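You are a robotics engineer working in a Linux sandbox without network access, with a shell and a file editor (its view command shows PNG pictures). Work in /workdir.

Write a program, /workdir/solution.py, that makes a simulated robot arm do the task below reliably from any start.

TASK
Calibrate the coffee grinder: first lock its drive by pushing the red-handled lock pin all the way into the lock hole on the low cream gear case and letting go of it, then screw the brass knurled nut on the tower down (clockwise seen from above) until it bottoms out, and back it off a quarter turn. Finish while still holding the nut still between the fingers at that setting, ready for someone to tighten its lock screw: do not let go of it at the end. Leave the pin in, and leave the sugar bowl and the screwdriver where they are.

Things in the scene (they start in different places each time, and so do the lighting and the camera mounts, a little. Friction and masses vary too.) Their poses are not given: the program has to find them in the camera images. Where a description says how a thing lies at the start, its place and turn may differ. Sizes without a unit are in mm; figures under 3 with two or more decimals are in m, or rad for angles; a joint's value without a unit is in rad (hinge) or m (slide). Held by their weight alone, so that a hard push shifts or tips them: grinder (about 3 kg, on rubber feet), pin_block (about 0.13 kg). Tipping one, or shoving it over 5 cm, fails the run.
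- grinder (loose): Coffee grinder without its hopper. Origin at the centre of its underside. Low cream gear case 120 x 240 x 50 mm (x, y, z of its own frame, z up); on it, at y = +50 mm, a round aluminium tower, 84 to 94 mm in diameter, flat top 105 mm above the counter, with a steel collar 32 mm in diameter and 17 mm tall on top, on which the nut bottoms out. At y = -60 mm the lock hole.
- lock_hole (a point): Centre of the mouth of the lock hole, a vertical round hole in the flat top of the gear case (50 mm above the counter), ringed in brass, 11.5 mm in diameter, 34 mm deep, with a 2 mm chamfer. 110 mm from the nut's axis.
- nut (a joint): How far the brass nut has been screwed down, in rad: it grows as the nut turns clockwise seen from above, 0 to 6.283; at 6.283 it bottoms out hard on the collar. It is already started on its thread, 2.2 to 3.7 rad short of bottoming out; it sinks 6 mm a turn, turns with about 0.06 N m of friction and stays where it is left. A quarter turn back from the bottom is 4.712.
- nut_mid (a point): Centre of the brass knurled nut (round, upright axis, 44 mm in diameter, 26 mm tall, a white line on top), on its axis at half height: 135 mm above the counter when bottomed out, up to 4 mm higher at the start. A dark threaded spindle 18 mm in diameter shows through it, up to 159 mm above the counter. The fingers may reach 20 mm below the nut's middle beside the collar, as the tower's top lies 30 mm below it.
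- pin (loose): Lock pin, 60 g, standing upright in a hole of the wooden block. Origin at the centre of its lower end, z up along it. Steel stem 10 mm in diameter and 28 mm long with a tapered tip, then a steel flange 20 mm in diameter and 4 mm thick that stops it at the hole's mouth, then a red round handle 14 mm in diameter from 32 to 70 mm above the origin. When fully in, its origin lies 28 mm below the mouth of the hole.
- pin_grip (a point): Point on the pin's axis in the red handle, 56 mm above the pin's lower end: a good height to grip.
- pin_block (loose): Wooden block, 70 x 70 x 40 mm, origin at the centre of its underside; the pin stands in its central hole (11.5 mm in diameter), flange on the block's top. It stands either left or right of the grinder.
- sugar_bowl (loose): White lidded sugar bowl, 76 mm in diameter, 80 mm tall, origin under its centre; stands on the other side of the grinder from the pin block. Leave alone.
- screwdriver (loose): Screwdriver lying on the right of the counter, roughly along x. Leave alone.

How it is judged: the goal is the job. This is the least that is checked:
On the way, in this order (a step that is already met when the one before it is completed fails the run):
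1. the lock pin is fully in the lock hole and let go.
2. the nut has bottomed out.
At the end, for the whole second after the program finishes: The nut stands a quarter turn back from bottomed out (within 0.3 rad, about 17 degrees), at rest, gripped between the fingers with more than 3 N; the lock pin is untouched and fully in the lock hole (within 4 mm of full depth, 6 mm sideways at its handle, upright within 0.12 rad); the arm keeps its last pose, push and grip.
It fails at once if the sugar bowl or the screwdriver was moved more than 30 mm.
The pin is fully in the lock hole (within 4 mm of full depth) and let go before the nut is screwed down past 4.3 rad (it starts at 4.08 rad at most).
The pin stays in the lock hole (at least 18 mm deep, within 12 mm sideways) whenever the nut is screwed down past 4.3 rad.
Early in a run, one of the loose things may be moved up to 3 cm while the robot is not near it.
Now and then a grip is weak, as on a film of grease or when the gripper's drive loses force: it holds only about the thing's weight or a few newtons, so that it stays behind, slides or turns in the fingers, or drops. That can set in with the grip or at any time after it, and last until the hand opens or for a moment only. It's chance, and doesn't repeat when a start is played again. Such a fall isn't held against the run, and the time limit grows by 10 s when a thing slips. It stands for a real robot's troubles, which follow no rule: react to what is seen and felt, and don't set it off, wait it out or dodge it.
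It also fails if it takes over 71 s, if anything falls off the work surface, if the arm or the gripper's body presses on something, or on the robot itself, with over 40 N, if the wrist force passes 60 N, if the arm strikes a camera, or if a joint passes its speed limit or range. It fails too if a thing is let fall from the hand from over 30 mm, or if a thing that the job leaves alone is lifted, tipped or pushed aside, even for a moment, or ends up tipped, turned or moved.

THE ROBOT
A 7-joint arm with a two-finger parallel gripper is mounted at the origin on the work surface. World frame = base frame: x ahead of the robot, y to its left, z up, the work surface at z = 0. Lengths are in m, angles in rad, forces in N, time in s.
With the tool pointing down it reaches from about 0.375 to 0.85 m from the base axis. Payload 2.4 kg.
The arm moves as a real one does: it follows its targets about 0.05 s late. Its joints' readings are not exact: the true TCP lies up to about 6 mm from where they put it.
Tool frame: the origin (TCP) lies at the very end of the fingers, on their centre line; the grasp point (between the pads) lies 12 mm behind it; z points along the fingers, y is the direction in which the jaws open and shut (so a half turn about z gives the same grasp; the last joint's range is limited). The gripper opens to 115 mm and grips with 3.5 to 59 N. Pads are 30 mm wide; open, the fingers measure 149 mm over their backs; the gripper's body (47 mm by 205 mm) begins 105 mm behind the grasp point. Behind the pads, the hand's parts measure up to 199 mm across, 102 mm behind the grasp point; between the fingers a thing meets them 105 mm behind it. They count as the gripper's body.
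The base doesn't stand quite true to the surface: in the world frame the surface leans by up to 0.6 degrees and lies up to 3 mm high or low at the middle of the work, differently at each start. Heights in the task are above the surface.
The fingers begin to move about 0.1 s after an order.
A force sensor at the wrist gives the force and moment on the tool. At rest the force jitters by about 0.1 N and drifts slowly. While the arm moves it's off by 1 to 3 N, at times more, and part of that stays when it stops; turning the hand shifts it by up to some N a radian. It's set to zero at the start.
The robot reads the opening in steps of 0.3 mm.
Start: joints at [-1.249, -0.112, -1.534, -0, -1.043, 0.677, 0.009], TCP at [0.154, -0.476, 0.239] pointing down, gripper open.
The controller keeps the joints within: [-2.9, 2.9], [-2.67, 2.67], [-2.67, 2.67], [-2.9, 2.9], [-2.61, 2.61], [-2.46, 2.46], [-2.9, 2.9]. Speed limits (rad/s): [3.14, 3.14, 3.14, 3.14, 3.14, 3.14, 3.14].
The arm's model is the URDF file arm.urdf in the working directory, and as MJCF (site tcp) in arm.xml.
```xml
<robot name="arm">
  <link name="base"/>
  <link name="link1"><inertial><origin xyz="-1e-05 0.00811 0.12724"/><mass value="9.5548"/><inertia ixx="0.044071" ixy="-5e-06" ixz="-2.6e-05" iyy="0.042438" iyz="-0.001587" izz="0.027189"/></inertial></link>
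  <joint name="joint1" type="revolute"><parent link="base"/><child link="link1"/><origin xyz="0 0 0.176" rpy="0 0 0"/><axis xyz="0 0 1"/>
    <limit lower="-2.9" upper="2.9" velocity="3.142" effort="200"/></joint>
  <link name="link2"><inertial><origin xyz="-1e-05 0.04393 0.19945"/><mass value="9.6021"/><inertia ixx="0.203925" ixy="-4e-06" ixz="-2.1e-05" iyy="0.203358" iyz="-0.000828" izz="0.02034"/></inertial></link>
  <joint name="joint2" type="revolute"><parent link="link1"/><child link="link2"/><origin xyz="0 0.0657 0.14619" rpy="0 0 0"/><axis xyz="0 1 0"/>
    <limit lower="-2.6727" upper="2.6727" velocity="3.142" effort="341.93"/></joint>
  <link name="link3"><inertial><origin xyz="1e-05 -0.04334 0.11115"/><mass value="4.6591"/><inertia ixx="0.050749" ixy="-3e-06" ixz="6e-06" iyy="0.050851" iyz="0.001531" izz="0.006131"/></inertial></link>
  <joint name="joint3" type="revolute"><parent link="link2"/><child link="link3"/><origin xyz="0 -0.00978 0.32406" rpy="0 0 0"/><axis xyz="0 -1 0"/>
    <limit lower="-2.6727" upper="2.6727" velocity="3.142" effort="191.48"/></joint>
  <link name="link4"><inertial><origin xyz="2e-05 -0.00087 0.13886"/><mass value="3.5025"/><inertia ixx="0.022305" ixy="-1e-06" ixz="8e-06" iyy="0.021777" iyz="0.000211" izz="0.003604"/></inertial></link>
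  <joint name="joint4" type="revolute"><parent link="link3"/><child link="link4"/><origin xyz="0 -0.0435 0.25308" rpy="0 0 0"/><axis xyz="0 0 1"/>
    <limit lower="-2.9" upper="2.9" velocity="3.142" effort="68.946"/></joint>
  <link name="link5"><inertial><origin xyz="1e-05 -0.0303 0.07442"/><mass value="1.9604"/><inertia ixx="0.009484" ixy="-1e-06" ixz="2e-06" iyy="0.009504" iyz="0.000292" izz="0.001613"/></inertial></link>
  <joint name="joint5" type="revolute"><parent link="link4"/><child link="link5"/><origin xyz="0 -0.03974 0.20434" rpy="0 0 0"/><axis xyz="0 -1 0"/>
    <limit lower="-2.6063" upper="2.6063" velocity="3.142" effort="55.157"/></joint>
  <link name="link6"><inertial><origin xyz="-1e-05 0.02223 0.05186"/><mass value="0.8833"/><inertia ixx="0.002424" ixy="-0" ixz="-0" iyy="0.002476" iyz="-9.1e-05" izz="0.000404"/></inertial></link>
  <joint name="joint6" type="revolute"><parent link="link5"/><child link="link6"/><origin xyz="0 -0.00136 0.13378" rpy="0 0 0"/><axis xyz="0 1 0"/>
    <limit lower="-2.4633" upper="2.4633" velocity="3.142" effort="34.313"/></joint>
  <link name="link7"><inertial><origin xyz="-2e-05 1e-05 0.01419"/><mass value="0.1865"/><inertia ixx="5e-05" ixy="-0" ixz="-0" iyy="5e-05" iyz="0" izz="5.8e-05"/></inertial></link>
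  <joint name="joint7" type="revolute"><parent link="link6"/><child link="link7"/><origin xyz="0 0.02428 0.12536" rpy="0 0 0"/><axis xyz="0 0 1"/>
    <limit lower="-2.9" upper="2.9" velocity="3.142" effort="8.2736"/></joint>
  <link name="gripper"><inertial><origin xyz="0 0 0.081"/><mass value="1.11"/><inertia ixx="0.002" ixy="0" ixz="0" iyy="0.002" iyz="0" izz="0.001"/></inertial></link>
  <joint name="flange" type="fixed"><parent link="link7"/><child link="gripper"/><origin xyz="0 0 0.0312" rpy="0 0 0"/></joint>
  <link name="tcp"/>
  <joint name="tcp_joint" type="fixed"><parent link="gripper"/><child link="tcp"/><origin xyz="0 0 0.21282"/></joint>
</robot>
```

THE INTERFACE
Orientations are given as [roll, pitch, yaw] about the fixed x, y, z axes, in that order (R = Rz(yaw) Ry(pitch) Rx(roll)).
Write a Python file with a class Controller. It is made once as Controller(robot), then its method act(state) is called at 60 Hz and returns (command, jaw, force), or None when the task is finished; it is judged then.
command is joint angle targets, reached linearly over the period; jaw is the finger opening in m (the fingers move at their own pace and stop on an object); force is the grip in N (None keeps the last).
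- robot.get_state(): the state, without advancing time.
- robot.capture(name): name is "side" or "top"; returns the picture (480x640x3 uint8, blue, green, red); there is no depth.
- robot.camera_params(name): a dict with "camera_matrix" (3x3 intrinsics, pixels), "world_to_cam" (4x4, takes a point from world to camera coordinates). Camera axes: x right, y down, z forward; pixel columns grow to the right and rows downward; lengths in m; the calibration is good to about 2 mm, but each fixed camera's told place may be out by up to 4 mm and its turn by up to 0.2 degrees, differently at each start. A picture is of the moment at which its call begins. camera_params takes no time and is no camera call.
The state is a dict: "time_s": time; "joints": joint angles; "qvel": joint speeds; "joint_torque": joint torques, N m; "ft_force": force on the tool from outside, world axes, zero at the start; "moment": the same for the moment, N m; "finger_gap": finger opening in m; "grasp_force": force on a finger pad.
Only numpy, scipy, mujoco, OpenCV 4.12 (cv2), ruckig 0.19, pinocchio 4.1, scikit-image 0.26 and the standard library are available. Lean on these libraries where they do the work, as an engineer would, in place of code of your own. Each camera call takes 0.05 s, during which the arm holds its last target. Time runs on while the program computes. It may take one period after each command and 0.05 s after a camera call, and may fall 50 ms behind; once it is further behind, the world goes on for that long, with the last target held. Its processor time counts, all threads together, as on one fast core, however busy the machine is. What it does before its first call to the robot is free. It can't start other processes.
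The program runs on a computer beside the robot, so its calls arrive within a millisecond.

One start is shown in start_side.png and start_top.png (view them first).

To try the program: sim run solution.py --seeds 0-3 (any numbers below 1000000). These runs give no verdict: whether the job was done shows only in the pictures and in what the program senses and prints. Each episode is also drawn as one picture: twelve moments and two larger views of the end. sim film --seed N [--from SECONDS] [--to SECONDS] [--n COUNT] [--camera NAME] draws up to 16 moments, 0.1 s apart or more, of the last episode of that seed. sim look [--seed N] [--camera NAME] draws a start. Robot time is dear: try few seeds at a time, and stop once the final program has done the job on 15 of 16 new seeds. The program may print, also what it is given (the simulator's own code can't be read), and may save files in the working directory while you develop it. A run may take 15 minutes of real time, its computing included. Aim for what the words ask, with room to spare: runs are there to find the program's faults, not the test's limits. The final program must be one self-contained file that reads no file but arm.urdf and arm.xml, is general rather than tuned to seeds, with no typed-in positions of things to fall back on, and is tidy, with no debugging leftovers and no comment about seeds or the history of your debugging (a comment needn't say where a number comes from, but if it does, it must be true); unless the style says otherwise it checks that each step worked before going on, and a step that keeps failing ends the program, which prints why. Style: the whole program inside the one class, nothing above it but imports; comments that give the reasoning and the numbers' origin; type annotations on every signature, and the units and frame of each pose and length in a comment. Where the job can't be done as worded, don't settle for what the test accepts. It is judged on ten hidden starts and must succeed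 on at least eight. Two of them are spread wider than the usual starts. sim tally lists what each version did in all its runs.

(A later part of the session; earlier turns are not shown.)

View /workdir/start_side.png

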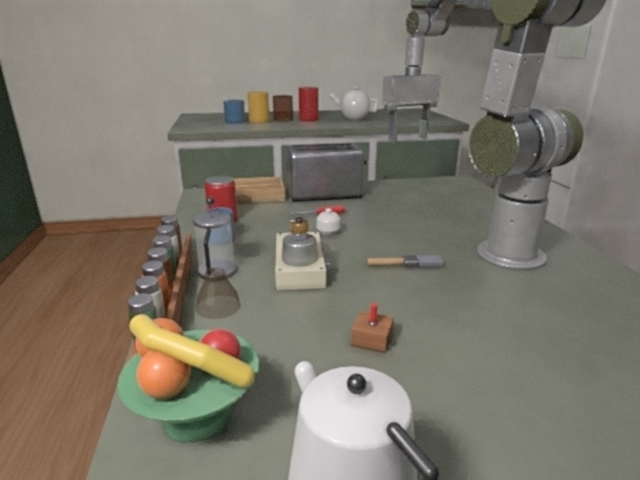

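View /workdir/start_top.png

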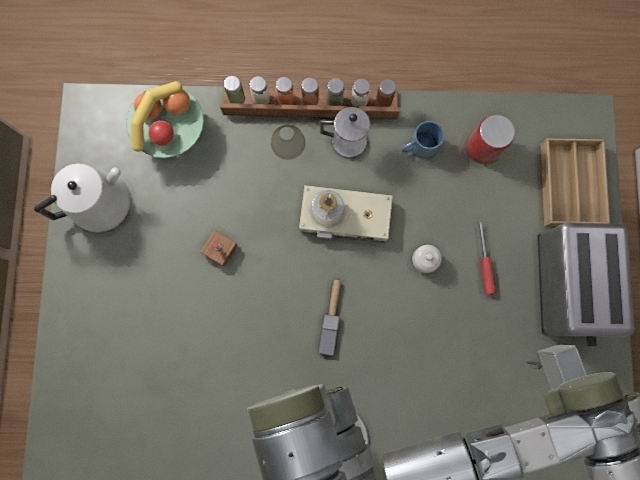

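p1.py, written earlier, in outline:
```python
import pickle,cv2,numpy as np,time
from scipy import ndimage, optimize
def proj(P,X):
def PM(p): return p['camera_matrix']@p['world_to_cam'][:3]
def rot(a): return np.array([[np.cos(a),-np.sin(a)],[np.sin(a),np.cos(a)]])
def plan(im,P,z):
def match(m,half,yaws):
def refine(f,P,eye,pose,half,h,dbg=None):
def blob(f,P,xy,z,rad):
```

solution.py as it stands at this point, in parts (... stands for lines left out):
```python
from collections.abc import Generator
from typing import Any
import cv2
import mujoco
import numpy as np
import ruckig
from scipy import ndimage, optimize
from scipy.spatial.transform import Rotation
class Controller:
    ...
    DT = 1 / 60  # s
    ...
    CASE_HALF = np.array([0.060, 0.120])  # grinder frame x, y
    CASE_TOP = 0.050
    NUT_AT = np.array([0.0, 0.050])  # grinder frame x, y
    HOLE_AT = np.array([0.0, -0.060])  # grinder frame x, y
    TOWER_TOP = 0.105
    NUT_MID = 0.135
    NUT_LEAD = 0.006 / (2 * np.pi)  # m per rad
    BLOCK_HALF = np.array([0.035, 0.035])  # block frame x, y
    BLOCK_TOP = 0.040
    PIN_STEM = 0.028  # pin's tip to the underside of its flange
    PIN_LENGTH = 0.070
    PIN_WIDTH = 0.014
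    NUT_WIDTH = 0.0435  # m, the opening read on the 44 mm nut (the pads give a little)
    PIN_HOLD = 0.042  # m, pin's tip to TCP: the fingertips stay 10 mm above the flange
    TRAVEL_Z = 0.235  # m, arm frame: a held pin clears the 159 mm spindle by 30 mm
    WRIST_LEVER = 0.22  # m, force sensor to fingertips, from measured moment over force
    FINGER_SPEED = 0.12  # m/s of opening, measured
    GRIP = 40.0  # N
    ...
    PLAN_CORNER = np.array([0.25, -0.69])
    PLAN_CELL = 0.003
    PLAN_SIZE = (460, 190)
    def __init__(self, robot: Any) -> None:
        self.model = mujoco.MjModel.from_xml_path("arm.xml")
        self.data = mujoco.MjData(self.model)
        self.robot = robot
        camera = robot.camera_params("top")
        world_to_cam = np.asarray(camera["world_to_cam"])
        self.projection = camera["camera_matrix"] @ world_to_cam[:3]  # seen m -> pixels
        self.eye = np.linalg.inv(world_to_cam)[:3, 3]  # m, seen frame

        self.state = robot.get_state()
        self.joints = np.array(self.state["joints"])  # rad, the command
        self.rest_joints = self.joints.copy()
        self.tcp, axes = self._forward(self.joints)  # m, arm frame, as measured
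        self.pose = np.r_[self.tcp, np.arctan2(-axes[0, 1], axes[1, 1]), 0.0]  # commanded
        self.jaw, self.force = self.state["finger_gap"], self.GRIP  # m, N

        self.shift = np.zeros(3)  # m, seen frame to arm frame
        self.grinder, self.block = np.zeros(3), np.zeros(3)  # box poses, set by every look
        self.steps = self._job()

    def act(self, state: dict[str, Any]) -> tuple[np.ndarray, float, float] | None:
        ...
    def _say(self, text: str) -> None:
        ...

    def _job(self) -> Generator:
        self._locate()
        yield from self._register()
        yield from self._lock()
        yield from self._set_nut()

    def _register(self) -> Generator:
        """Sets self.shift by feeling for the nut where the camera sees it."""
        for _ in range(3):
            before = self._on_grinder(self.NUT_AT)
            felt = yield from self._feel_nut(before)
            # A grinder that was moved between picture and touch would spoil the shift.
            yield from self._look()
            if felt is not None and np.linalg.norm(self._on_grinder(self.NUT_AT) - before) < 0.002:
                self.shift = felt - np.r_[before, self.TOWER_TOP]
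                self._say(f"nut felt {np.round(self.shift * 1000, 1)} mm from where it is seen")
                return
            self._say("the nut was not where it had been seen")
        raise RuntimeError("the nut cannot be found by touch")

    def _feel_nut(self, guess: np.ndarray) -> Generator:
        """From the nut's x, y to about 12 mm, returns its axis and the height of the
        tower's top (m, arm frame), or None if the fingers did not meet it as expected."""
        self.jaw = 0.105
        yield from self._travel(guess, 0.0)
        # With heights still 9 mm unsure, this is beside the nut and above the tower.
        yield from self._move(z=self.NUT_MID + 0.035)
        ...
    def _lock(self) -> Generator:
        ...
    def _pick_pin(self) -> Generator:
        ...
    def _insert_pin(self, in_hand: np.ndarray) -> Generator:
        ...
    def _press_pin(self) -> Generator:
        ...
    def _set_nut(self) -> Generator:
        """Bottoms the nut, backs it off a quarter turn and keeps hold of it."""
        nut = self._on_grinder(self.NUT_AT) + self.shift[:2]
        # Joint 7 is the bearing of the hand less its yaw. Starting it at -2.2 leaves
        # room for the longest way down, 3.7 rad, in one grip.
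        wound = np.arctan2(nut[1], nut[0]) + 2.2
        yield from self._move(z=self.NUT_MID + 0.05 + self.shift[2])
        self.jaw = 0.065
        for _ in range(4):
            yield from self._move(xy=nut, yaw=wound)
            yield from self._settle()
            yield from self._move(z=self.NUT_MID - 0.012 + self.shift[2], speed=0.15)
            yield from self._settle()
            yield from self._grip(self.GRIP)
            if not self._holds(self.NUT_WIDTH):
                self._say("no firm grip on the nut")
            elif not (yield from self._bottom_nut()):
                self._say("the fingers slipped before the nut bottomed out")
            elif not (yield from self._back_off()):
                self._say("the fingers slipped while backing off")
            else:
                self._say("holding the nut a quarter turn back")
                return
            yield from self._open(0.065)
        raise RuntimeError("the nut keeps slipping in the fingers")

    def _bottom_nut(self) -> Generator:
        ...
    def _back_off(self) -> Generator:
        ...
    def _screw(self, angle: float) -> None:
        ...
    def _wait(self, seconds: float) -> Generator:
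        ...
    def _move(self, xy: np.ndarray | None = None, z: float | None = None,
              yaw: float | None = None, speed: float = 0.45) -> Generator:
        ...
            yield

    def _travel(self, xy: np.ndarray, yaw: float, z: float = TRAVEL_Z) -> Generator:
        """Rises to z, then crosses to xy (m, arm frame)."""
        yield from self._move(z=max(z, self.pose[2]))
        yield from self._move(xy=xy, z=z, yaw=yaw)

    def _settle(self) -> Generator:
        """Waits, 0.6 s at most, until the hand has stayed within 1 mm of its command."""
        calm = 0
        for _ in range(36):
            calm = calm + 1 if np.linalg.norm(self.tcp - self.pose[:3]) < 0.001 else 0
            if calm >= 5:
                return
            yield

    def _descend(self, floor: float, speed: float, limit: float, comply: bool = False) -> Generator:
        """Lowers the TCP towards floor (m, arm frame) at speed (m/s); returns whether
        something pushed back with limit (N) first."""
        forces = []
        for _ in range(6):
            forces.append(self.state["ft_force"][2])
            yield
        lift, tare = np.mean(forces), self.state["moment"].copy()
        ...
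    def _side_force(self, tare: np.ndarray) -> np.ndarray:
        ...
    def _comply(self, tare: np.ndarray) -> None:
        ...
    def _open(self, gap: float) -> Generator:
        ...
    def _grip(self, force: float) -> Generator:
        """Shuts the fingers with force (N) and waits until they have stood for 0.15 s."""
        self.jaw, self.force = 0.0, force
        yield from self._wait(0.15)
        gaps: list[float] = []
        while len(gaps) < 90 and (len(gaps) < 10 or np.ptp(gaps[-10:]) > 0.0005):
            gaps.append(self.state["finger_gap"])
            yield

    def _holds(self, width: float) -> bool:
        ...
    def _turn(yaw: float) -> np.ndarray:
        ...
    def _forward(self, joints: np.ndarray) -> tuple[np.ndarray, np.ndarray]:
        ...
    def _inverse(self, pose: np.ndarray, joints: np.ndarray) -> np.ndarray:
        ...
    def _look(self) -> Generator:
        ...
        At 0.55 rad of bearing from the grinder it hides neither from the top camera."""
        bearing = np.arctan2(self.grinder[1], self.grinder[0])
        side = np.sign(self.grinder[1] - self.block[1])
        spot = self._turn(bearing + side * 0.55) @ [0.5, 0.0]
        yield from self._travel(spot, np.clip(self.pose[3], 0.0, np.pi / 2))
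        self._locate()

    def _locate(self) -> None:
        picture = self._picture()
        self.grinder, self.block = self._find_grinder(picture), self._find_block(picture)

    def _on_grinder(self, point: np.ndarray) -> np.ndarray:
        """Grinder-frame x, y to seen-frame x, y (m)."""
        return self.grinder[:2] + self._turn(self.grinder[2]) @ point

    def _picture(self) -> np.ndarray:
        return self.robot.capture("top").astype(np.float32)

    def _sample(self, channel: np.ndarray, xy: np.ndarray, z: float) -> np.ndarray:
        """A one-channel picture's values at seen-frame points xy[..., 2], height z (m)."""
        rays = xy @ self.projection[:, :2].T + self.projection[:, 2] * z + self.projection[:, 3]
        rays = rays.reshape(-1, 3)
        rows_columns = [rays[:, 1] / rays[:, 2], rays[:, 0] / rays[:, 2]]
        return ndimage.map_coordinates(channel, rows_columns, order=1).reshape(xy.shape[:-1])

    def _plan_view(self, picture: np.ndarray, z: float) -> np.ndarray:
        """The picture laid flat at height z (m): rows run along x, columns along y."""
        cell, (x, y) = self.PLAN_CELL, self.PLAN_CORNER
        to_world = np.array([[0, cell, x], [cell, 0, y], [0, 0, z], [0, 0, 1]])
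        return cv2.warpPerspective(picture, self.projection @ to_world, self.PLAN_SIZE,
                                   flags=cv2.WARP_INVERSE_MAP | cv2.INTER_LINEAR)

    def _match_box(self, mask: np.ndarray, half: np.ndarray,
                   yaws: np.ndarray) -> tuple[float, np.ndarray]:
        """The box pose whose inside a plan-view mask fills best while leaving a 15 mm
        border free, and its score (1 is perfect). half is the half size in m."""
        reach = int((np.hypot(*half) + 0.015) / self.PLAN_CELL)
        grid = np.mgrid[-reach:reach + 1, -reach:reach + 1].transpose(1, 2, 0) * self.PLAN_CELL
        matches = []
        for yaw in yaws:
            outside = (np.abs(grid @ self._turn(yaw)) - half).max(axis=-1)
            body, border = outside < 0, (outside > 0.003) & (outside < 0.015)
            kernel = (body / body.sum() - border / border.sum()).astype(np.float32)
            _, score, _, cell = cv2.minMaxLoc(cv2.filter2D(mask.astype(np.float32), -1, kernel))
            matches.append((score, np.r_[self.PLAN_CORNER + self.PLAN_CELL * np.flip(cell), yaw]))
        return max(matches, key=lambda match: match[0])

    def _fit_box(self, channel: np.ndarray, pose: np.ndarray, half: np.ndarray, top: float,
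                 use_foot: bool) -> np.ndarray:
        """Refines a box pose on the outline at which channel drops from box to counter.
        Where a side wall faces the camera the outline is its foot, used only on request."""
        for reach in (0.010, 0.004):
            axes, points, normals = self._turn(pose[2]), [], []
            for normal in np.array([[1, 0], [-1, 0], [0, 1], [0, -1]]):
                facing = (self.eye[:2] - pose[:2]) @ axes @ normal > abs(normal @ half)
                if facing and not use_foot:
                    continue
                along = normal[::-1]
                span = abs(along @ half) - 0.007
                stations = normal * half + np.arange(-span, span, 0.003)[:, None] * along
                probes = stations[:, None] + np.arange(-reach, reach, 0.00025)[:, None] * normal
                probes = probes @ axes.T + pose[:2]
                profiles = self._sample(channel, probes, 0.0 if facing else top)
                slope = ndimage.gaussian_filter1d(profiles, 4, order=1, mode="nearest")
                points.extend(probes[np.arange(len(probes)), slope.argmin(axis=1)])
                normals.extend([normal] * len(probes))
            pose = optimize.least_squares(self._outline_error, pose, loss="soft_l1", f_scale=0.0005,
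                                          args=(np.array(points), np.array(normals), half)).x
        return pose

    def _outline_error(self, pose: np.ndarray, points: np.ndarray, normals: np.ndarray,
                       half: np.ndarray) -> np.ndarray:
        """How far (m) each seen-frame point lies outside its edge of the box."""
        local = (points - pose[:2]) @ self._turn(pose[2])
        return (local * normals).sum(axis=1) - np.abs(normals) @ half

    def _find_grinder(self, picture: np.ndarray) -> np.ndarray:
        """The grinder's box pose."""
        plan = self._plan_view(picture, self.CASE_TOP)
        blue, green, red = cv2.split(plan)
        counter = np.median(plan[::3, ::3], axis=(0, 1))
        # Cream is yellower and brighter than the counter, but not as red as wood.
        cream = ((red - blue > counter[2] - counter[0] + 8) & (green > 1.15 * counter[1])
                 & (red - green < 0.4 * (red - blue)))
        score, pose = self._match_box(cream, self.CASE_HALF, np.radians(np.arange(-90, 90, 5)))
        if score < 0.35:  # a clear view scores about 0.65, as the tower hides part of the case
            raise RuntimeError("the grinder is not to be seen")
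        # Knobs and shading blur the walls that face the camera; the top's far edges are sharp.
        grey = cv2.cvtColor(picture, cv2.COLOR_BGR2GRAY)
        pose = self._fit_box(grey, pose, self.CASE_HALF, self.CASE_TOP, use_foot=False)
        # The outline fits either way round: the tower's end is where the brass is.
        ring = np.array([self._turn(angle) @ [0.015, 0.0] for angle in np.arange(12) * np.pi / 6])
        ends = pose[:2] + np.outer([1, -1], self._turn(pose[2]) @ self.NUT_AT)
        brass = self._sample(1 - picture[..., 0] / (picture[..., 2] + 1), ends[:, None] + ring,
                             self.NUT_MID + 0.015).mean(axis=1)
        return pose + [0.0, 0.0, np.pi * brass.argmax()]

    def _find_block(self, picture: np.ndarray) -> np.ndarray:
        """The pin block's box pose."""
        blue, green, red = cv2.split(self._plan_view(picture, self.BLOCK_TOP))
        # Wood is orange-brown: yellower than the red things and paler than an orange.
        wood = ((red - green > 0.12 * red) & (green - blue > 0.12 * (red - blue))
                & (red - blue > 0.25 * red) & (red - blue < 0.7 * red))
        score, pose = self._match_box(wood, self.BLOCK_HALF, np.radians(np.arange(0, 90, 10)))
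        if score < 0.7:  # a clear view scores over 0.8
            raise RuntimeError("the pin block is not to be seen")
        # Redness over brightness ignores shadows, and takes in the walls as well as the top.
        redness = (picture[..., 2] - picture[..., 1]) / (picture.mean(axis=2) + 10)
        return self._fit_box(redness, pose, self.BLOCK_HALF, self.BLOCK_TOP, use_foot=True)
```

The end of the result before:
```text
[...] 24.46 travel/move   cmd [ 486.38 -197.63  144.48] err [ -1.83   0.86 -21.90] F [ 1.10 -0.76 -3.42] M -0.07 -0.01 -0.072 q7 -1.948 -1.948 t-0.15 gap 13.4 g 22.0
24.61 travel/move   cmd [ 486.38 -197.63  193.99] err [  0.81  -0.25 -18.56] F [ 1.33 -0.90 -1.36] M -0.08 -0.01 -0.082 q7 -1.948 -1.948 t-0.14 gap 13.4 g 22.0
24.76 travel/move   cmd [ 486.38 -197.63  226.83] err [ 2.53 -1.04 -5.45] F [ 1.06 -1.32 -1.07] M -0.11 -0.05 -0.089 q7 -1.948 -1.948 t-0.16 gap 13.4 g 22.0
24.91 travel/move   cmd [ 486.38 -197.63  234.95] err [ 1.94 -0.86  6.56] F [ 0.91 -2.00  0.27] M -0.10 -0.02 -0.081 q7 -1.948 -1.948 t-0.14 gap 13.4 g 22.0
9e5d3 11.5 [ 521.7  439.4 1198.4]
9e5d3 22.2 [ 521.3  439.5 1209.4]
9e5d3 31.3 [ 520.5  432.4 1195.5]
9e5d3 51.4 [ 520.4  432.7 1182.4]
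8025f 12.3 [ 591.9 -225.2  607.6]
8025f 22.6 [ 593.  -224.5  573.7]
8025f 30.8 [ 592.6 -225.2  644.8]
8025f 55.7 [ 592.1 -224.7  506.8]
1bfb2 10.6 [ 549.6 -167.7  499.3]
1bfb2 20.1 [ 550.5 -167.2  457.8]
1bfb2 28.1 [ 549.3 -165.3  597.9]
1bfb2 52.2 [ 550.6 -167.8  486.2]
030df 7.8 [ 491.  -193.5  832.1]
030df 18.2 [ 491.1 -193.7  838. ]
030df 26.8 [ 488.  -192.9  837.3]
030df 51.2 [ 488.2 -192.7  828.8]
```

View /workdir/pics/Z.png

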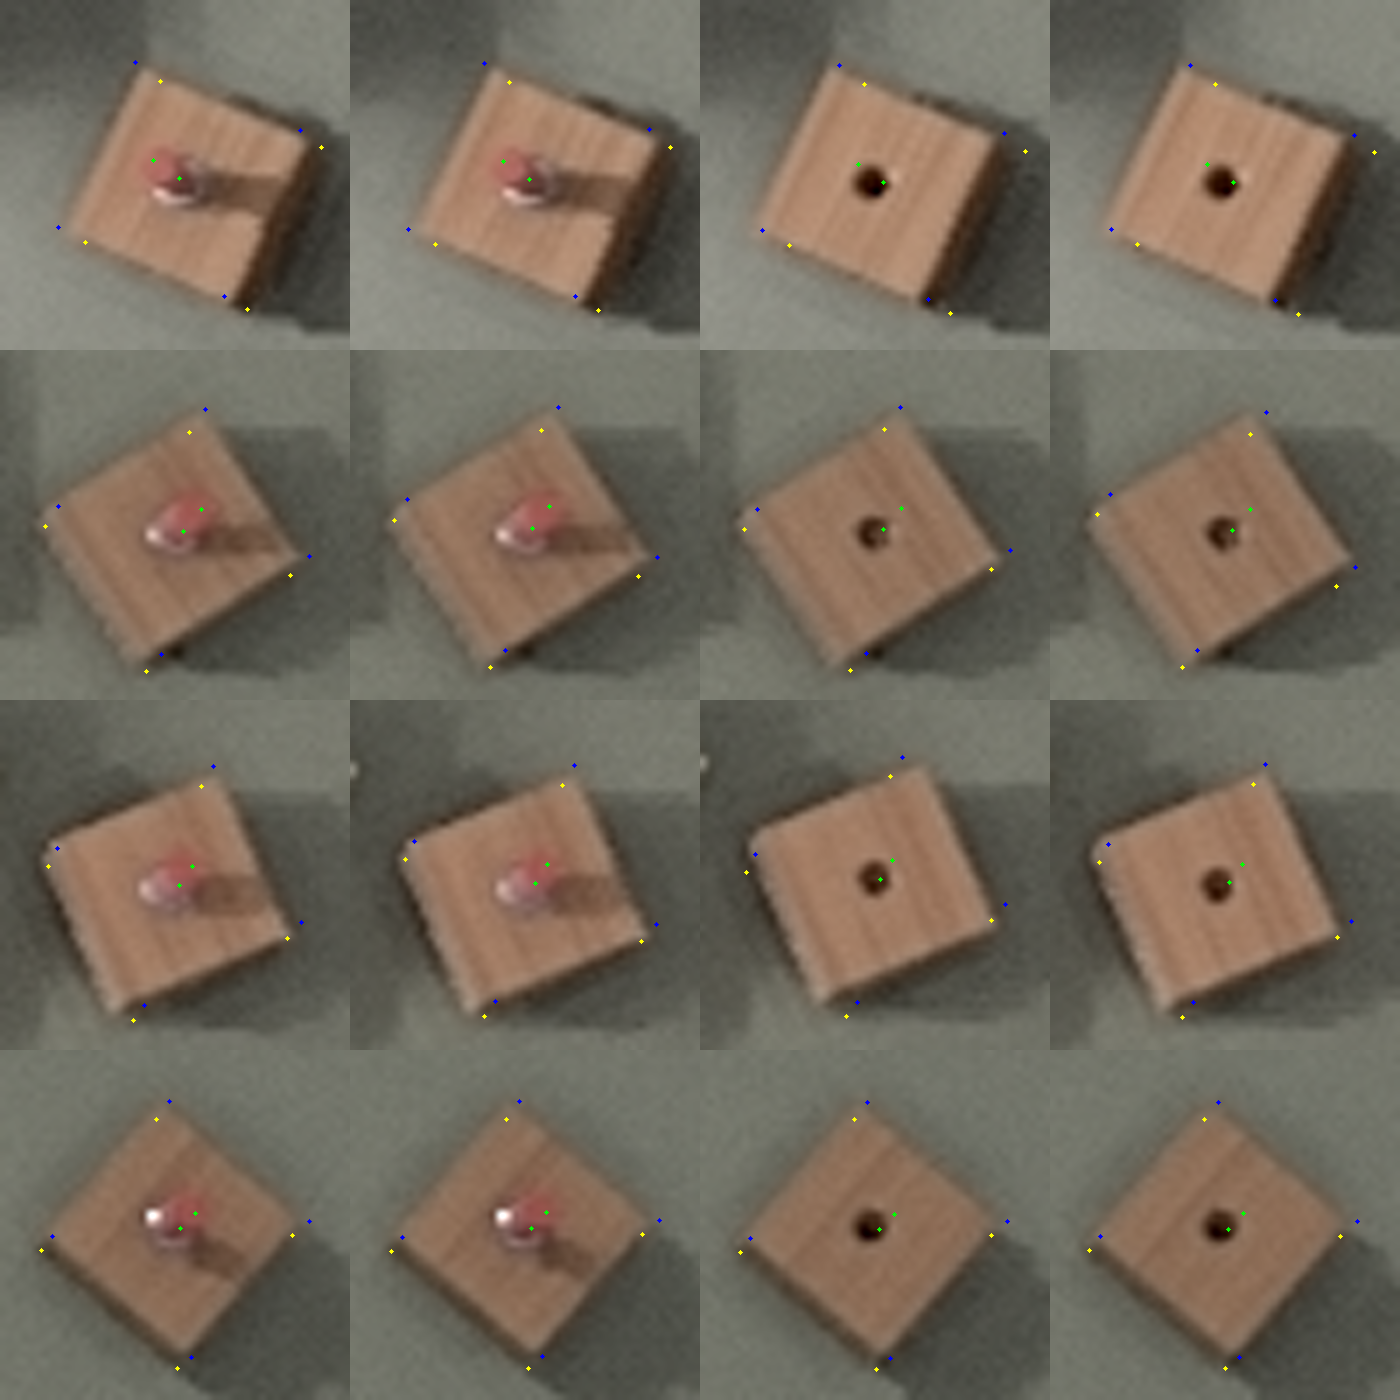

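```bash
cd /workdir; cat > v2.py <<'E'
import pickle,cv2,numpy as np,sys,glob
from solution import Controller as C
from p1 import blob
np.set_printoptions(precision=1,suppress=True,sign=' ',floatmode='fixed')
for n in ['9e5d3','8025f','1bfb2','030df','dfbee']:
    pics,P,eye=pickle.load(open(f'data/P{n}.pkl','rb')); c=C.__new__(C); c.projection=P;c.eye=eye
    for t,p in pics[1:]:
        p=p.astype(np.float32)
        try: b=c._find_block(p)
        except: continue
        h,ct=blob(p[...,2],P,b[:2],.04,.014)
        o=[]
        for f in (p[...,2]-p[...,1],p[...,2]-p[...,0],2*p[...,2]-1.5*p[...,1]):
          for foot in(False,True):
            o.append((c._fit_box(f,b,c.BLOCK_HALF,.04,foot)[:2]-h)*1e3)
        print(n,'%4.1f'%t,h*1e3,'%.2f'%ct,*o)
E
python v2.py; python - <<'E'
import pickle,glob,numpy as np
for f in glob.glob('/workdir/data/L?????.pkl'):
    L=pickle.load(open(f,'rb')); print(f,[(round(l['time_s']),round(l['grasp_force'])) for l in L[::45] if l['jaw']==0 and l['finger_gap']>.005])
E
```

```text
9e5d3 11.5 [ 517.5  427.3] 0.56 [  2.2  10.3] [  2.7  11.1] [  2.1  10.3] [  2.9  11.2] [  1.3  10.0] [  3.6  12.3]
9e5d3 22.2 [ 517.3  427.3] 0.58 [  2.2  10.2] [  2.9  11.1] [  2.3  10.4] [  2.9  11.2] [  1.3  10.1] [  3.8  12.6]
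9e5d3 31.3 [ 519.3  436.7] 0.11 [ 1.1  0.4] [ 1.7  1.8] [ 0.9  0.3] [ 1.7  1.7] [ 0.0  0.2] [ 1.0  0.6]
9e5d3 51.4 [ 519.5  436.9] 0.19 [ 0.6  0.1] [ 0.8  0.7] [ 0.7  0.6] [ 1.6  1.8] [-0.1  0.1] [ 1.5  0.2]
9e5d3 51.8 [ 519.4  436.7] 0.14 [ 0.5  0.2] [ 1.3  0.9] [ 0.9  0.3] [ 1.7  1.5] [-0.2  0.1] [ 1.4  0.2]
9e5d3 51.8 [ 519.4  436.8] 0.14 [ 0.9  0.1] [ 1.1  1.2] [ 0.8  0.5] [ 1.4  1.6] [-0.1  0.1] [ 1.3  0.3]
9e5d3 51.8 [ 519.4  436.8] 0.13 [ 0.9 -0.1] [ 1.4  0.8] [ 0.9  0.2] [ 1.6  1.6] [ 0.0  0.1] [ 1.5  0.0]
8025f 12.3 [ 588.3 -239.8] 0.68 [  4.2  17.2] [  4.8  17.2] [  3.7  17.3] [  4.8  17.0] [  3.1  17.6] [  4.4  18.4]
8025f 22.6 [ 588.2 -239.9] 0.71 [  3.6  17.9] [  4.7  17.1] [  3.9  17.7] [  4.9  17.2] [  3.3  17.8] [  4.5  18.5]
8025f 30.8 [ 591.2 -219.9] 0.36 [-0.1 -1.9] [ 0.5 -2.1] [ 0.1 -1.9] [ 1.0 -2.2] [-0.6 -2.2] [ 1.0 -1.4]
8025f 55.7 [ 591.1 -219.9] 0.34 [ 0.7 -1.6] [ 1.3 -1.6] [ 0.3 -2.1] [ 1.1 -2.1] [-0.1 -2.2] [ 1.1 -1.4]
8025f 56.1 [ 591.0 -220.0] 0.38 [ 0.5 -2.0] [ 1.3 -1.8] [ 0.4 -2.0] [ 1.5 -1.8] [-0.0 -2.1] [ 1.3 -1.4]
8025f 56.1 [ 591.1 -219.8] 0.34 [-0.2 -2.2] [ 0.8 -2.3] [ 0.1 -2.0] [ 1.1 -1.9] [-0.3 -2.3] [ 1.0 -1.5]
8025f 56.1 [ 591.2 -219.8] 0.34 [-0.2 -2.4] [ 0.6 -2.2] [-0.2 -2.2] [ 0.9 -2.2] [-0.3 -2.4] [ 1.0 -1.8]
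1bfb2 10.6 [ 545.8 -180.4] 0.71 [  2.9  15.9] [  3.7  15.8] [  2.8  15.7] [  4.0  15.6] [  2.5  16.0] [  4.0  17.0]
1bfb2 20.1 [ 545.8 -180.5] 0.74 [  2.8  16.2] [  3.9  15.8] [  2.9  16.2] [  4.1  15.9] [  2.4  16.1] [  4.0  17.1]
1bfb2 28.1 [ 549.0 -163.0] 0.31 [ 0.8 -1.4] [ 2.2 -1.2] [ 0.6 -1.4] [ 1.8 -1.5] [ 0.5 -1.3] [ 2.1 -0.3]
1bfb2 52.2 [ 548.9 -162.9] 0.32 [ 0.9 -1.5] [ 1.9 -1.8] [ 0.7 -1.4] [ 2.2 -1.8] [ 0.6 -1.4] [ 2.3 -0.4]
1bfb2 52.6 [ 548.7 -163.0] 0.32 [ 0.8 -1.6] [ 2.3 -1.5] [ 1.0 -1.6] [ 2.6 -1.9] [ 0.8 -1.3] [ 2.4 -0.2]
1bfb2 52.6 [ 548.9 -163.1] 0.34 [ 0.8 -1.6] [ 1.8 -1.4] [ 0.6 -1.5] [ 2.1 -1.6] [ 0.6 -1.3] [ 2.3 -0.3]
1bfb2 52.6 [ 548.8 -163.0] 0.34 [ 1.4 -2.1] [ 2.6 -1.6] [ 1.3 -1.3] [ 2.5 -1.5] [ 0.8 -1.4] [ 2.3 -0.2]
030df  7.8 [ 481.6 -202.5] 0.66 [ 10.1  11.4] [ 11.2  10.1] [  9.9  11.6] [ 11.7  10.0] [  9.1  12.8] [ 12.1  10.1]
030df 18.2 [ 481.6 -202.1] 0.65 [ 10.0  11.3] [ 11.4   9.8] [  9.9  11.5] [ 11.7  10.0] [  9.3  12.3] [ 12.4   9.6]
030df 26.8 [ 488.1 -189.0] 0.19 [ 0.3 -1.4] [ 2.0 -3.0] [ 0.4 -1.0] [ 2.1 -2.5] [-0.6  0.0] [ 2.5 -2.7]
030df 51.2 [ 488.3 -189.0] 0.22 [-0.3 -0.2] [ 1.4 -1.7] [ 0.1 -0.9] [ 1.7 -2.5] [-0.9  0.3] [ 2.2 -2.4]
030df 51.5 [ 488.2 -189.0] 0.21 [ 0.3 -1.0] [ 1.3 -1.9] [-0.0 -0.8] [ 1.3 -2.1] [-0.7 -0.0] [ 2.4 -2.7]
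030df 51.5 [ 488.1 -189.0] 0.21 [-0.0 -1.0] [ 1.3 -2.0] [-0.3 -0.7] [ 1.7 -2.6] [-0.5 -0.1] [ 2.4 -2.8]
030df 51.5 [ 488.1 -188.9] 0.18 [ 0.4 -1.0] [ 1.9 -2.5] [ 0.2 -1.1] [ 1.8 -2.5] [-0.6 -0.2] [ 2.3 -2.8]
dfbee  1.6 [ 537.4  432.8] 0.61 [ 6.6  0.7] [ 8.4  2.4] [ 6.7  0.8] [ 8.7  3.2] [ 7.0  1.0] [ 9.9  5.0]
dfbee  8.8 [ 537.1  432.8] 0.63 [ 6.9  0.7] [ 8.9  3.3] [ 6.9  0.8] [ 8.6  3.8] [ 7.4  0.9] [ 10.2   5.1]
dfbee 19.6 [ 537.1  432.8] 0.63 [ 6.7  0.8] [ 8.5  2.8] [ 6.8  0.4] [ 8.5  3.1] [ 7.3  1.0] [ 10.2   4.9]
dfbee 19.6 [ 536.6  432.8] 0.65 [ 7.4  0.9] [ 9.1  3.4] [ 7.6  0.8] [ 9.2  3.0] [ 7.8  1.0] [ 10.6   5.0]
dfbee 27.4 [ 831.3 -436.6] 0.78 [-0.7 28.5] [-1.7 16.8] [-2.1 24.8] [-1.5 15.8] [-1.6 21.7] [-0.1 10.8]
dfbee 49.3 [ 829.6 -438.1] 0.68 [-3.1 25.7] [-0.2 16.9] [-2.1 26.8] [-0.1 16.8] [-2.8 24.3] [  1.4  12.1]
dfbee 49.6 [ 830.4 -438.5] 0.75 [-2.8 27.0] [-0.3 17.5] [-2.7 26.7] [-1.5 17.0] [-3.4 25.4] [  0.4  13.0]
dfbee 49.6 [ 831.8 -437.0] 0.74 [-1.8 27.6] [-2.0 17.1] [-1.4 28.7] [-1.7 14.2] [-1.5 22.8] [-0.3 10.9]
dfbee 49.6 [ 831.2 -437.3] 0.72 [-2.7 26.1] [-1.3 15.9] [-2.4 21.8] [-1.0 15.1] [-2.9 24.9] [  0.4  11.8]
/workdir/data/L1bfb2.pkl [(4, 0), (5, 4), (7, 0), (8, 4), (14, 0), (15, 4), (17, 4), (24, 0), (25, 40), (26, 40), (27, 40), (27, 40), (28, 40), (29, 40), (30, 40), (31, 40), (31, 40), (32, 40), (33, 40), (34, 40), (34, 40), (35, 40), (36, 40), (37, 40), (38, 0), (43, 0), (43, 40), (44, 40), (45, 40), (46, 40), (46, 40), (47, 40), (48, 40), (49, 40), (49, 40)]
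/workdir/data/Lff10d.pkl [(5, 0), (5, 4), (15, 4), (27, 0), (28, 40), (29, 40), (30, 40), (31, 40), (31, 40), (32, 40), (33, 40), (34, 40), (35, 0), (36, 40), (43, 0)]
/workdir/data/L030df.pkl [(5, 0), (11, 0), (12, 4), (14, 0), (15, 4), (23, 0), (24, 22), (24, 22), (25, 22), (26, 22), (27, 22), (28, 22), (28, 22), (29, 22), (30, 22), (31, 22), (31, 40), (32, 40), (33, 40), (34, 40), (34, 40), (35, 40), (37, 0), (42, 40), (43, 40), (43, 40), (44, 40), (45, 40), (46, 40), (46, 40), (47, 40), (48, 40), (49, 40)]
/workdir/data/L8025f.pkl [(4, 0), (5, 4), (8, 4), (8, 4), (16, 0), (18, 0), (27, 0), (28, 40), (29, 40), (30, 40), (30, 40), (31, 40), (32, 40), (33, 40), (34, 40), (34, 40), (35, 40), (36, 40), (37, 40), (37, 40), (38, 40), (39, 40), (40, 40), (46, 0), (46, 40), (47, 40), (48, 40), (49, 40), (49, 40), (50, 40), (51, 40), (52, 40), (52, 40), (53, 40)]
/workdir/data/Ldfbee.pkl [(5, 0), (5, 4), (6, 4), (12, 0), (13, 4), (16, 4), (24, 0), (25, 40), (26, 40), (27, 40), (27, 40), (28, 40), (29, 40), (30, 40), (30, 40), (31, 40), (32, 40), (33, 0), (39, 40), (40, 40), (41, 40), (42, 40), (42, 40), (43, 40), (44, 40), (45, 40), (45, 40), (46, 40), (47, 40)]
/workdir/data/L9e5d3.pkl [(4, 0), (5, 4), (8, 3), (15, 3), (18, 4), (18, 4), (27, 0), (28, 40), (29, 40), (30, 40), (30, 40), (31, 40), (32, 40), (33, 40), (34, 40), (34, 40), (35, 40), (36, 40), (37, 0), (42, 0), (42, 40), (43, 40), (44, 40), (45, 40), (46, 40), (46, 40), (47, 40), (48, 40), (48, 40)]
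```

```bash
cd /workdir; cat > e2.py <<'E'
exec(open('ed.py').read())
body('_register','''
    def _register(self) -> Generator:
        """Sets self.shift by feeling for the nut where the camera sees it."""
        for _ in range(3):
            touch = yield from self._feel_nut()
            yield from self._look()
            # The shift only counts if the grinder is seen now where it stood when felt.
            seen = self._on_grinder(self.NUT_AT)
            if touch is not None and np.linalg.norm(touch[1] - seen) < 0.0025:
                self.shift = touch[0] - np.r_[seen, self.TOWER_TOP]
                self._say(f"nut felt {np.round(self.shift * 1000, 1)} mm from where it is seen")
                self._say(f"DEV drift err {(touch[1]-seen)*1000}")
                return
            self._say("the nut was not where it had been seen")
        raise RuntimeError("the nut cannot be found by touch")
''')
body('_feel_nut','''
    def _feel_nut(self) -> Generator:
        """Returns the centre of the tower's top as felt (m, arm frame) and the nut's x, y
        as seen meanwhile (m, seen frame), or None if the fingers did not meet it."""
        seen = self._on_grinder(self.NUT_AT)
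        self.jaw = 0.11
        yield from self._travel(seen, 0.0)
        # With heights still 9 mm unsure, the first stop is above the spindle, and the
        # second beside the nut but above the tower. At both, follow a moved grinder.
        yield from self._move(z=self.NUT_MID + 0.04)
        yield from self._settle()
        yield from self._move(xy=seen + self._grinder_drift())
        if (yield from self._descend(self.NUT_MID - 0.008, 0.06, 12.0)):
            return None
        seen = seen + self._grinder_drift()
        self.jaw = 0.085
        yield from self._move(xy=seen)
        # Two light pinches at right angles; a pinch exerts no moment about the axis.
        for yaw, release in ((0.0, 0.085), (np.pi / 2, 0.056)):
            yield from self._move(yaw=yaw)
            yield from self._wait(0.1)
            tare = self.state["moment"].copy()
            yield from self._grip(4.0)
            # The first finger to touch stops both, so spare opening is twice the offset.
            across = self._turn(yaw)[:, 1]
            spare = self.state["finger_gap"] - self.NUT_WIDTH
            centre = self.tcp[:2] + np.sign(self._side_force(tare) @ across) * across * spare / 2
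            step = (centre - self.pose[:2]) @ across
            self._say(f"DEV pinch {step*1000:.1f} spare {spare*1000:.1f}")
            self.jaw = max(release, self.state["finger_gap"] + 0.006)
            yield from self._wait(0.2)
            yield from self._move(xy=self.pose[:2] + step * across)
            # Over 16 mm off, the other pinch has the nut on the edge of the 30 mm pads.
            if spare < -0.003 or abs(step) > 0.016:
                return None
        # 56 mm apart, the fingertips land on the flat of the tower's top.
        yield from self._open(0.056)
        if not (yield from self._descend(self.TOWER_TOP - 0.014, 0.025, 6.0)):
            return None
        return np.r_[self.pose[:2], self.tcp[2]], seen
''')
body('_settle','''
    def _settle(self) -> Generator:
        """Waits, 0.6 s at most, until the hand stays within 1 mm of its command
        sideways and 3 mm in height."""
        calm = 0
        for _ in range(36):
            near = (np.abs(self.tcp - self.pose[:3]) < [0.001, 0.001, 0.003]).all()
            calm = calm + 1 if near else 0
            if calm >= 6:
                return
            yield
''')
rep('np.ptp(gaps[-10:]) > 0.0005','np.ptp(gaps[-10:]) > 0.0015')
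body('_locate','''
    def _locate(self) -> None:
        """Finds the grinder and the block in a new picture, kept as self.view."""
        self.view = self._picture()
        self.grinder, self.block = self._find_grinder(self.view), self._find_block(self.view)

    def _grinder_drift(self) -> np.ndarray:
        """How far the grinder has slid since the last look (m, seen frame x, y), zero if
        that cannot be told. Follows the case's corner that lies farthest to the side of
        the nut, as the arm leaves that one in view while the hand is at the nut."""
        corners = [self._on_grinder(self.CASE_HALF * [side, -1]) for side in (1, -1)]
        corner = max(corners, key=lambda xy: abs(xy[1] - self._on_grinder(self.NUT_AT)[1]))
        grid = corner + np.mgrid[-60:61, -60:61].transpose(1, 2, 0) * 0.001
        before, now = (self._sample(picture[..., 2], grid, self.CASE_TOP)
                       for picture in (self.view, self._picture()))
        scores = cv2.matchTemplate(now, before[38:-38, 38:-38], cv2.TM_CCOEFF_NORMED)
        _, score, _, cell = cv2.minMaxLoc(scores)
        self._say(f"DEV drift {np.flip(cell)-38} {score:.2f}")
        return (np.flip(cell) - 38) * 0.001 if score > 0.8 else np.zeros(2)
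''')
rep('''  # box poses, set by every look
''','''  # box poses, set by every look
        self.view = np.zeros((0, 0, 3), np.float32)  # the top picture of the last look
''')
body('_fit_box','''
    def _fit_box(self, channel: np.ndarray, pose: np.ndarray, half: np.ndarray,
                 top: float) -> np.ndarray:
        """Refines a box pose on the edges of its top (height top, m), where channel drops
        to the counter's value. Edges with their wall in view are left out: shading and
        knobs blur them."""
        for reach in (0.012, 0.005):
            axes, points, normals = self._turn(pose[2]), [], []
            for normal in np.array([[1, 0], [-1, 0], [0, 1], [0, -1]]):
                if (self.eye[:2] - pose[:2]) @ axes @ normal > abs(normal @ half):
                    continue
                along = normal[::-1]
                span = abs(along @ half) - 0.007
                stations = normal * half + np.arange(-span, span, 0.003)[:, None] * along
                probes = stations[:, None] + np.arange(-reach, reach, 0.00025)[:, None] * normal
                probes = probes @ axes.T + pose[:2]
                profiles = self._sample(channel, probes, top)
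                slope = ndimage.gaussian_filter1d(profiles, 6, order=1, mode="nearest")
                points.extend(probes[np.arange(len(probes)), slope.argmin(axis=1)])
                normals.extend([normal] * len(probes))
            pose = optimize.least_squares(self._outline_error, pose, loss="soft_l1", f_scale=0.0005,
                                          args=(np.array(points), np.array(normals), half)).x
        return pose
''')
rep('''        # Knobs and shading blur the walls that face the camera; the top's far edges are sharp.
''','')
rep(', use_foot=False','')
body('_find_block','''
    def _find_block(self, picture: np.ndarray) -> np.ndarray:
        """The pin block's box pose."""
        blue, green, red = cv2.split(self._plan_view(picture, self.BLOCK_TOP))
        # Wood is orange-brown: yellower than the red things and paler than an orange.
        wood = ((red - green > 0.12 * red) & (green - blue > 0.12 * (red - blue))
                & (red - blue > 0.25 * red) & (red - blue < 0.7 * red))
        x, y = self.PLAN_CORNER[:, None, None] + self.PLAN_CELL * np.indices(wood.shape)
        wood &= np.hypot(x, y) < 0.9  # beyond the arm's 0.85 m reach stand look-alikes
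        score, pose = self._match_box(wood, self.BLOCK_HALF, np.radians(np.arange(0, 90, 10)))
        if score < 0.65:  # a clear view scores over 0.8
            raise RuntimeError("the pin block is not to be seen")
        return self._fit_box(picture[..., 2] - picture[..., 1], pose, self.BLOCK_HALF, self.BLOCK_TOP)
''')
rep('''        yield from self._move(z=self.NUT_MID + 0.05 + self.shift[2])
        self.jaw = 0.065
''','''        yield from self._move(z=self.NUT_MID + 0.045 + self.shift[2])
        self.jaw = 0.06
''')
rep('''            yield from self._move(xy=nut, yaw=wound)
            yield from self._settle()
''','''            yield from self._move(xy=nut, yaw=wound)
''')
rep("_open(0.065)","_open(0.06)")
done()
E
python e2.py; python - <<'E'
s=open('/workdir/devtail.py').read()
s=s.replace("        return g\n    def _match","        return g\n    def _match")
s=s.replace("    def line(","""    def _locate(s):
        super()._locate(); s.res.setdefault('line',[]).append(round(float(s.line(s.view)),2))
    def line(""",1)
open('/workdir/devtail.py','w').write(s)
E
cat solution.py devtail.py > dev.py; sim run dev.py --seeds 6-9
```

```text
seed 6: ran (40.81 s, 0.38 s of it while the program computed)
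  peaks (forces smoothed over 0.04 s; joint_speed as a share of its limit): {'wrist_N': 16.01, 'joint_speed': 0.7}
  printed:
    id 392bf
      3.4 s  DEV drift [23 -2] 0.99
      4.8 s  DEV drift [24 -2] 0.99
      5.8 s  DEV pinch -1.1 spare 0.3
      8.0 s  DEV pinch 2.9 spare 0.3
     11.7 s  DEV grinder moved [23.6 -2.6 -0.2]
     11.7 s  nut felt [-2.4 -0.6 -0.4] mm from where it is seen
     11.7 s  DEV drift err [0.44 0.58]
     19.6 s  DEV block [-1.35 -0.95]
     24.6 s  DEV seat [ 0.03  0.65 -3.62]
     26.6 s  DEV proud -1.4476970910901887
     26.6 s  the pin is fully in and let go
     32.8 s  the nut bottomed out after 2.27 rad
     35.2 s  DEV rise 1.42
     35.5 s  holding the nut a quarter turn back
     36.5 s  DEV end grip 40.0
     39.4 s  DEV nut line now 4.70 (want 4.71)
    DEV scores {36: [0.62, 0.61, 0.61, 0.59], 9: [0.88, 0.87, 0.89, 0.9], 'line': [3.99, 3.99, 3.99, 4.7]} g [ 0.66  0.14 -0.15] b [0.42 0.44 0.08]
seed 7: ran (41.37 s, 0.38 s of it while the program computed)
  peaks (forces smoothed over 0.04 s; joint_speed as a share of its limit): {'wrist_N': 18.85, 'joint_speed': 0.7}
  printed:
    id 55f07
      3.0 s  DEV drift [0 0] 1.00
      3.9 s  DEV drift [-14  -8] 0.99
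      5.1 s  DEV pinch -0.5 spare 0.3
      7.3 s  DEV pinch 5.3 spare 0.3
     10.9 s  DEV grinder moved [-13.9  -7.5  -0.3]
     10.9 s  nut felt [-5.4 -1.  -0.5] mm from where it is seen
     10.9 s  DEV drift err [-0.09 -0.48]
     19.4 s  DEV block [-1.99  0.28]
     24.2 s  DEV seat [ 1.35  1.74 -4.96]
     26.3 s  DEV proud -1.8668722571552332
     26.3 s  the pin is fully in and let go
     33.4 s  the nut bottomed out after 3.27 rad
     35.9 s  DEV rise 1.38
     36.2 s  holding the nut a quarter turn back
     37.2 s  DEV end grip 40.0
     39.9 s  DEV nut line now 4.80 (want 4.71)
    DEV scores {36: [0.59, 0.53, 0.53, 0.49], 9: [0.9, 0.89, 0.92, 0.93], 'line': [3.09, 3.11, 3.11, 4.8]} g [ 0.61  0.02 -0.33] b [0.5  0.45 0.62]
seed 8: ran (42.5 s, 0.33 s of it while the program computed)
  peaks (forces smoothed over 0.04 s; joint_speed as a share of its limit): {'wrist_N': 22.3, 'joint_speed': 0.7}
  printed:
    id beb6f
      2.9 s  DEV drift [15  3] 0.98
      4.2 s  DEV drift [15  3] 0.98
      5.1 s  DEV pinch -0.4 spare 0.3
      7.3 s  DEV pinch 5.0 spare 0.3
     10.7 s  DEV grinder moved [15.4  2.9 -0.1]
     10.7 s  nut felt [-5.4 -0.3 -2.6] mm from where it is seen
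     10.7 s  DEV drift err [-0.37  0.13]
     18.3 s  DEV block [-1.07  0.51]
     22.2 s  DEV seat [ 1.23  0.08 26.05]
     23.8 s  DEV seat [ 7.26  1.04 26.33]
     26.6 s  DEV seat [-3.55  0.48 -1.28]
     28.5 s  DEV proud -1.1588789516235876
     28.5 s  the pin is fully in and let go
     34.9 s  the nut bottomed out after 2.43 rad
     37.3 s  DEV rise 1.37
     37.6 s  holding the nut a quarter turn back
     38.6 s  DEV end grip 40.0
     41.0 s  DEV nut line now 4.71 (want 4.71)
    DEV scores {36: [0.59, 0.64, 0.65, 0.58], 9: [0.9, 0.9, 0.93, 0.95], 'line': [3.8, 3.8, 3.8, 4.71]} g [0.52 0.14 0.34] b [ 0.56 -0.14  0.94]
seed 9: ran (40.48 s, 0.38 s of it while the program computed)
  peaks (forces smoothed over 0.04 s; joint_speed as a share of its limit): {'wrist_N': 17.69, 'joint_speed': 0.7}
  printed:
    id e7765
      2.8 s  DEV drift [19  8] 0.99
      4.2 s  DEV drift [19  8] 0.99
      5.1 s  DEV pinch -1.3 spare 0.3
      7.4 s  DEV pinch 10.2 spare 7.5
     11.3 s  DEV grinder moved [18.5  7.6 -1.4]
     11.3 s  nut felt [-9.7 -1.  -3.8] mm from where it is seen
     11.3 s  DEV drift err [0.41 0.35]
     19.0 s  DEV block [-0.2  -0.72]
     24.0 s  DEV seat [ 1.45 -0.14 -1.05]
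     26.0 s  DEV proud -1.1622755189045486
     26.0 s  the pin is fully in and let go
     32.5 s  the nut bottomed out after 2.67 rad
     35.0 s  DEV rise 1.41
     35.3 s  holding the nut a quarter turn back
     36.3 s  DEV end grip 40.0
     39.0 s  DEV nut line now 4.69 (want 4.71)
    DEV scores {36: [0.65, 0.6, 0.6, 0.57], 9: [0.93, 0.94, 0.93, 0.93], 'line': [3.54, 3.58, 3.56, 4.69]} g [0.67 0.02 0.33] b [0.57 0.28 1.05]
seed 6 drawn, picture: /workdir/pics/film_23_6.png
seed 7 drawn, picture: /workdir/pics/film_23_7.png
seed 8 drawn, picture: /workdir/pics/film_23_8.png
seed 9 drawn, picture: /workdir/pics/film_23_9.png
4 run
```

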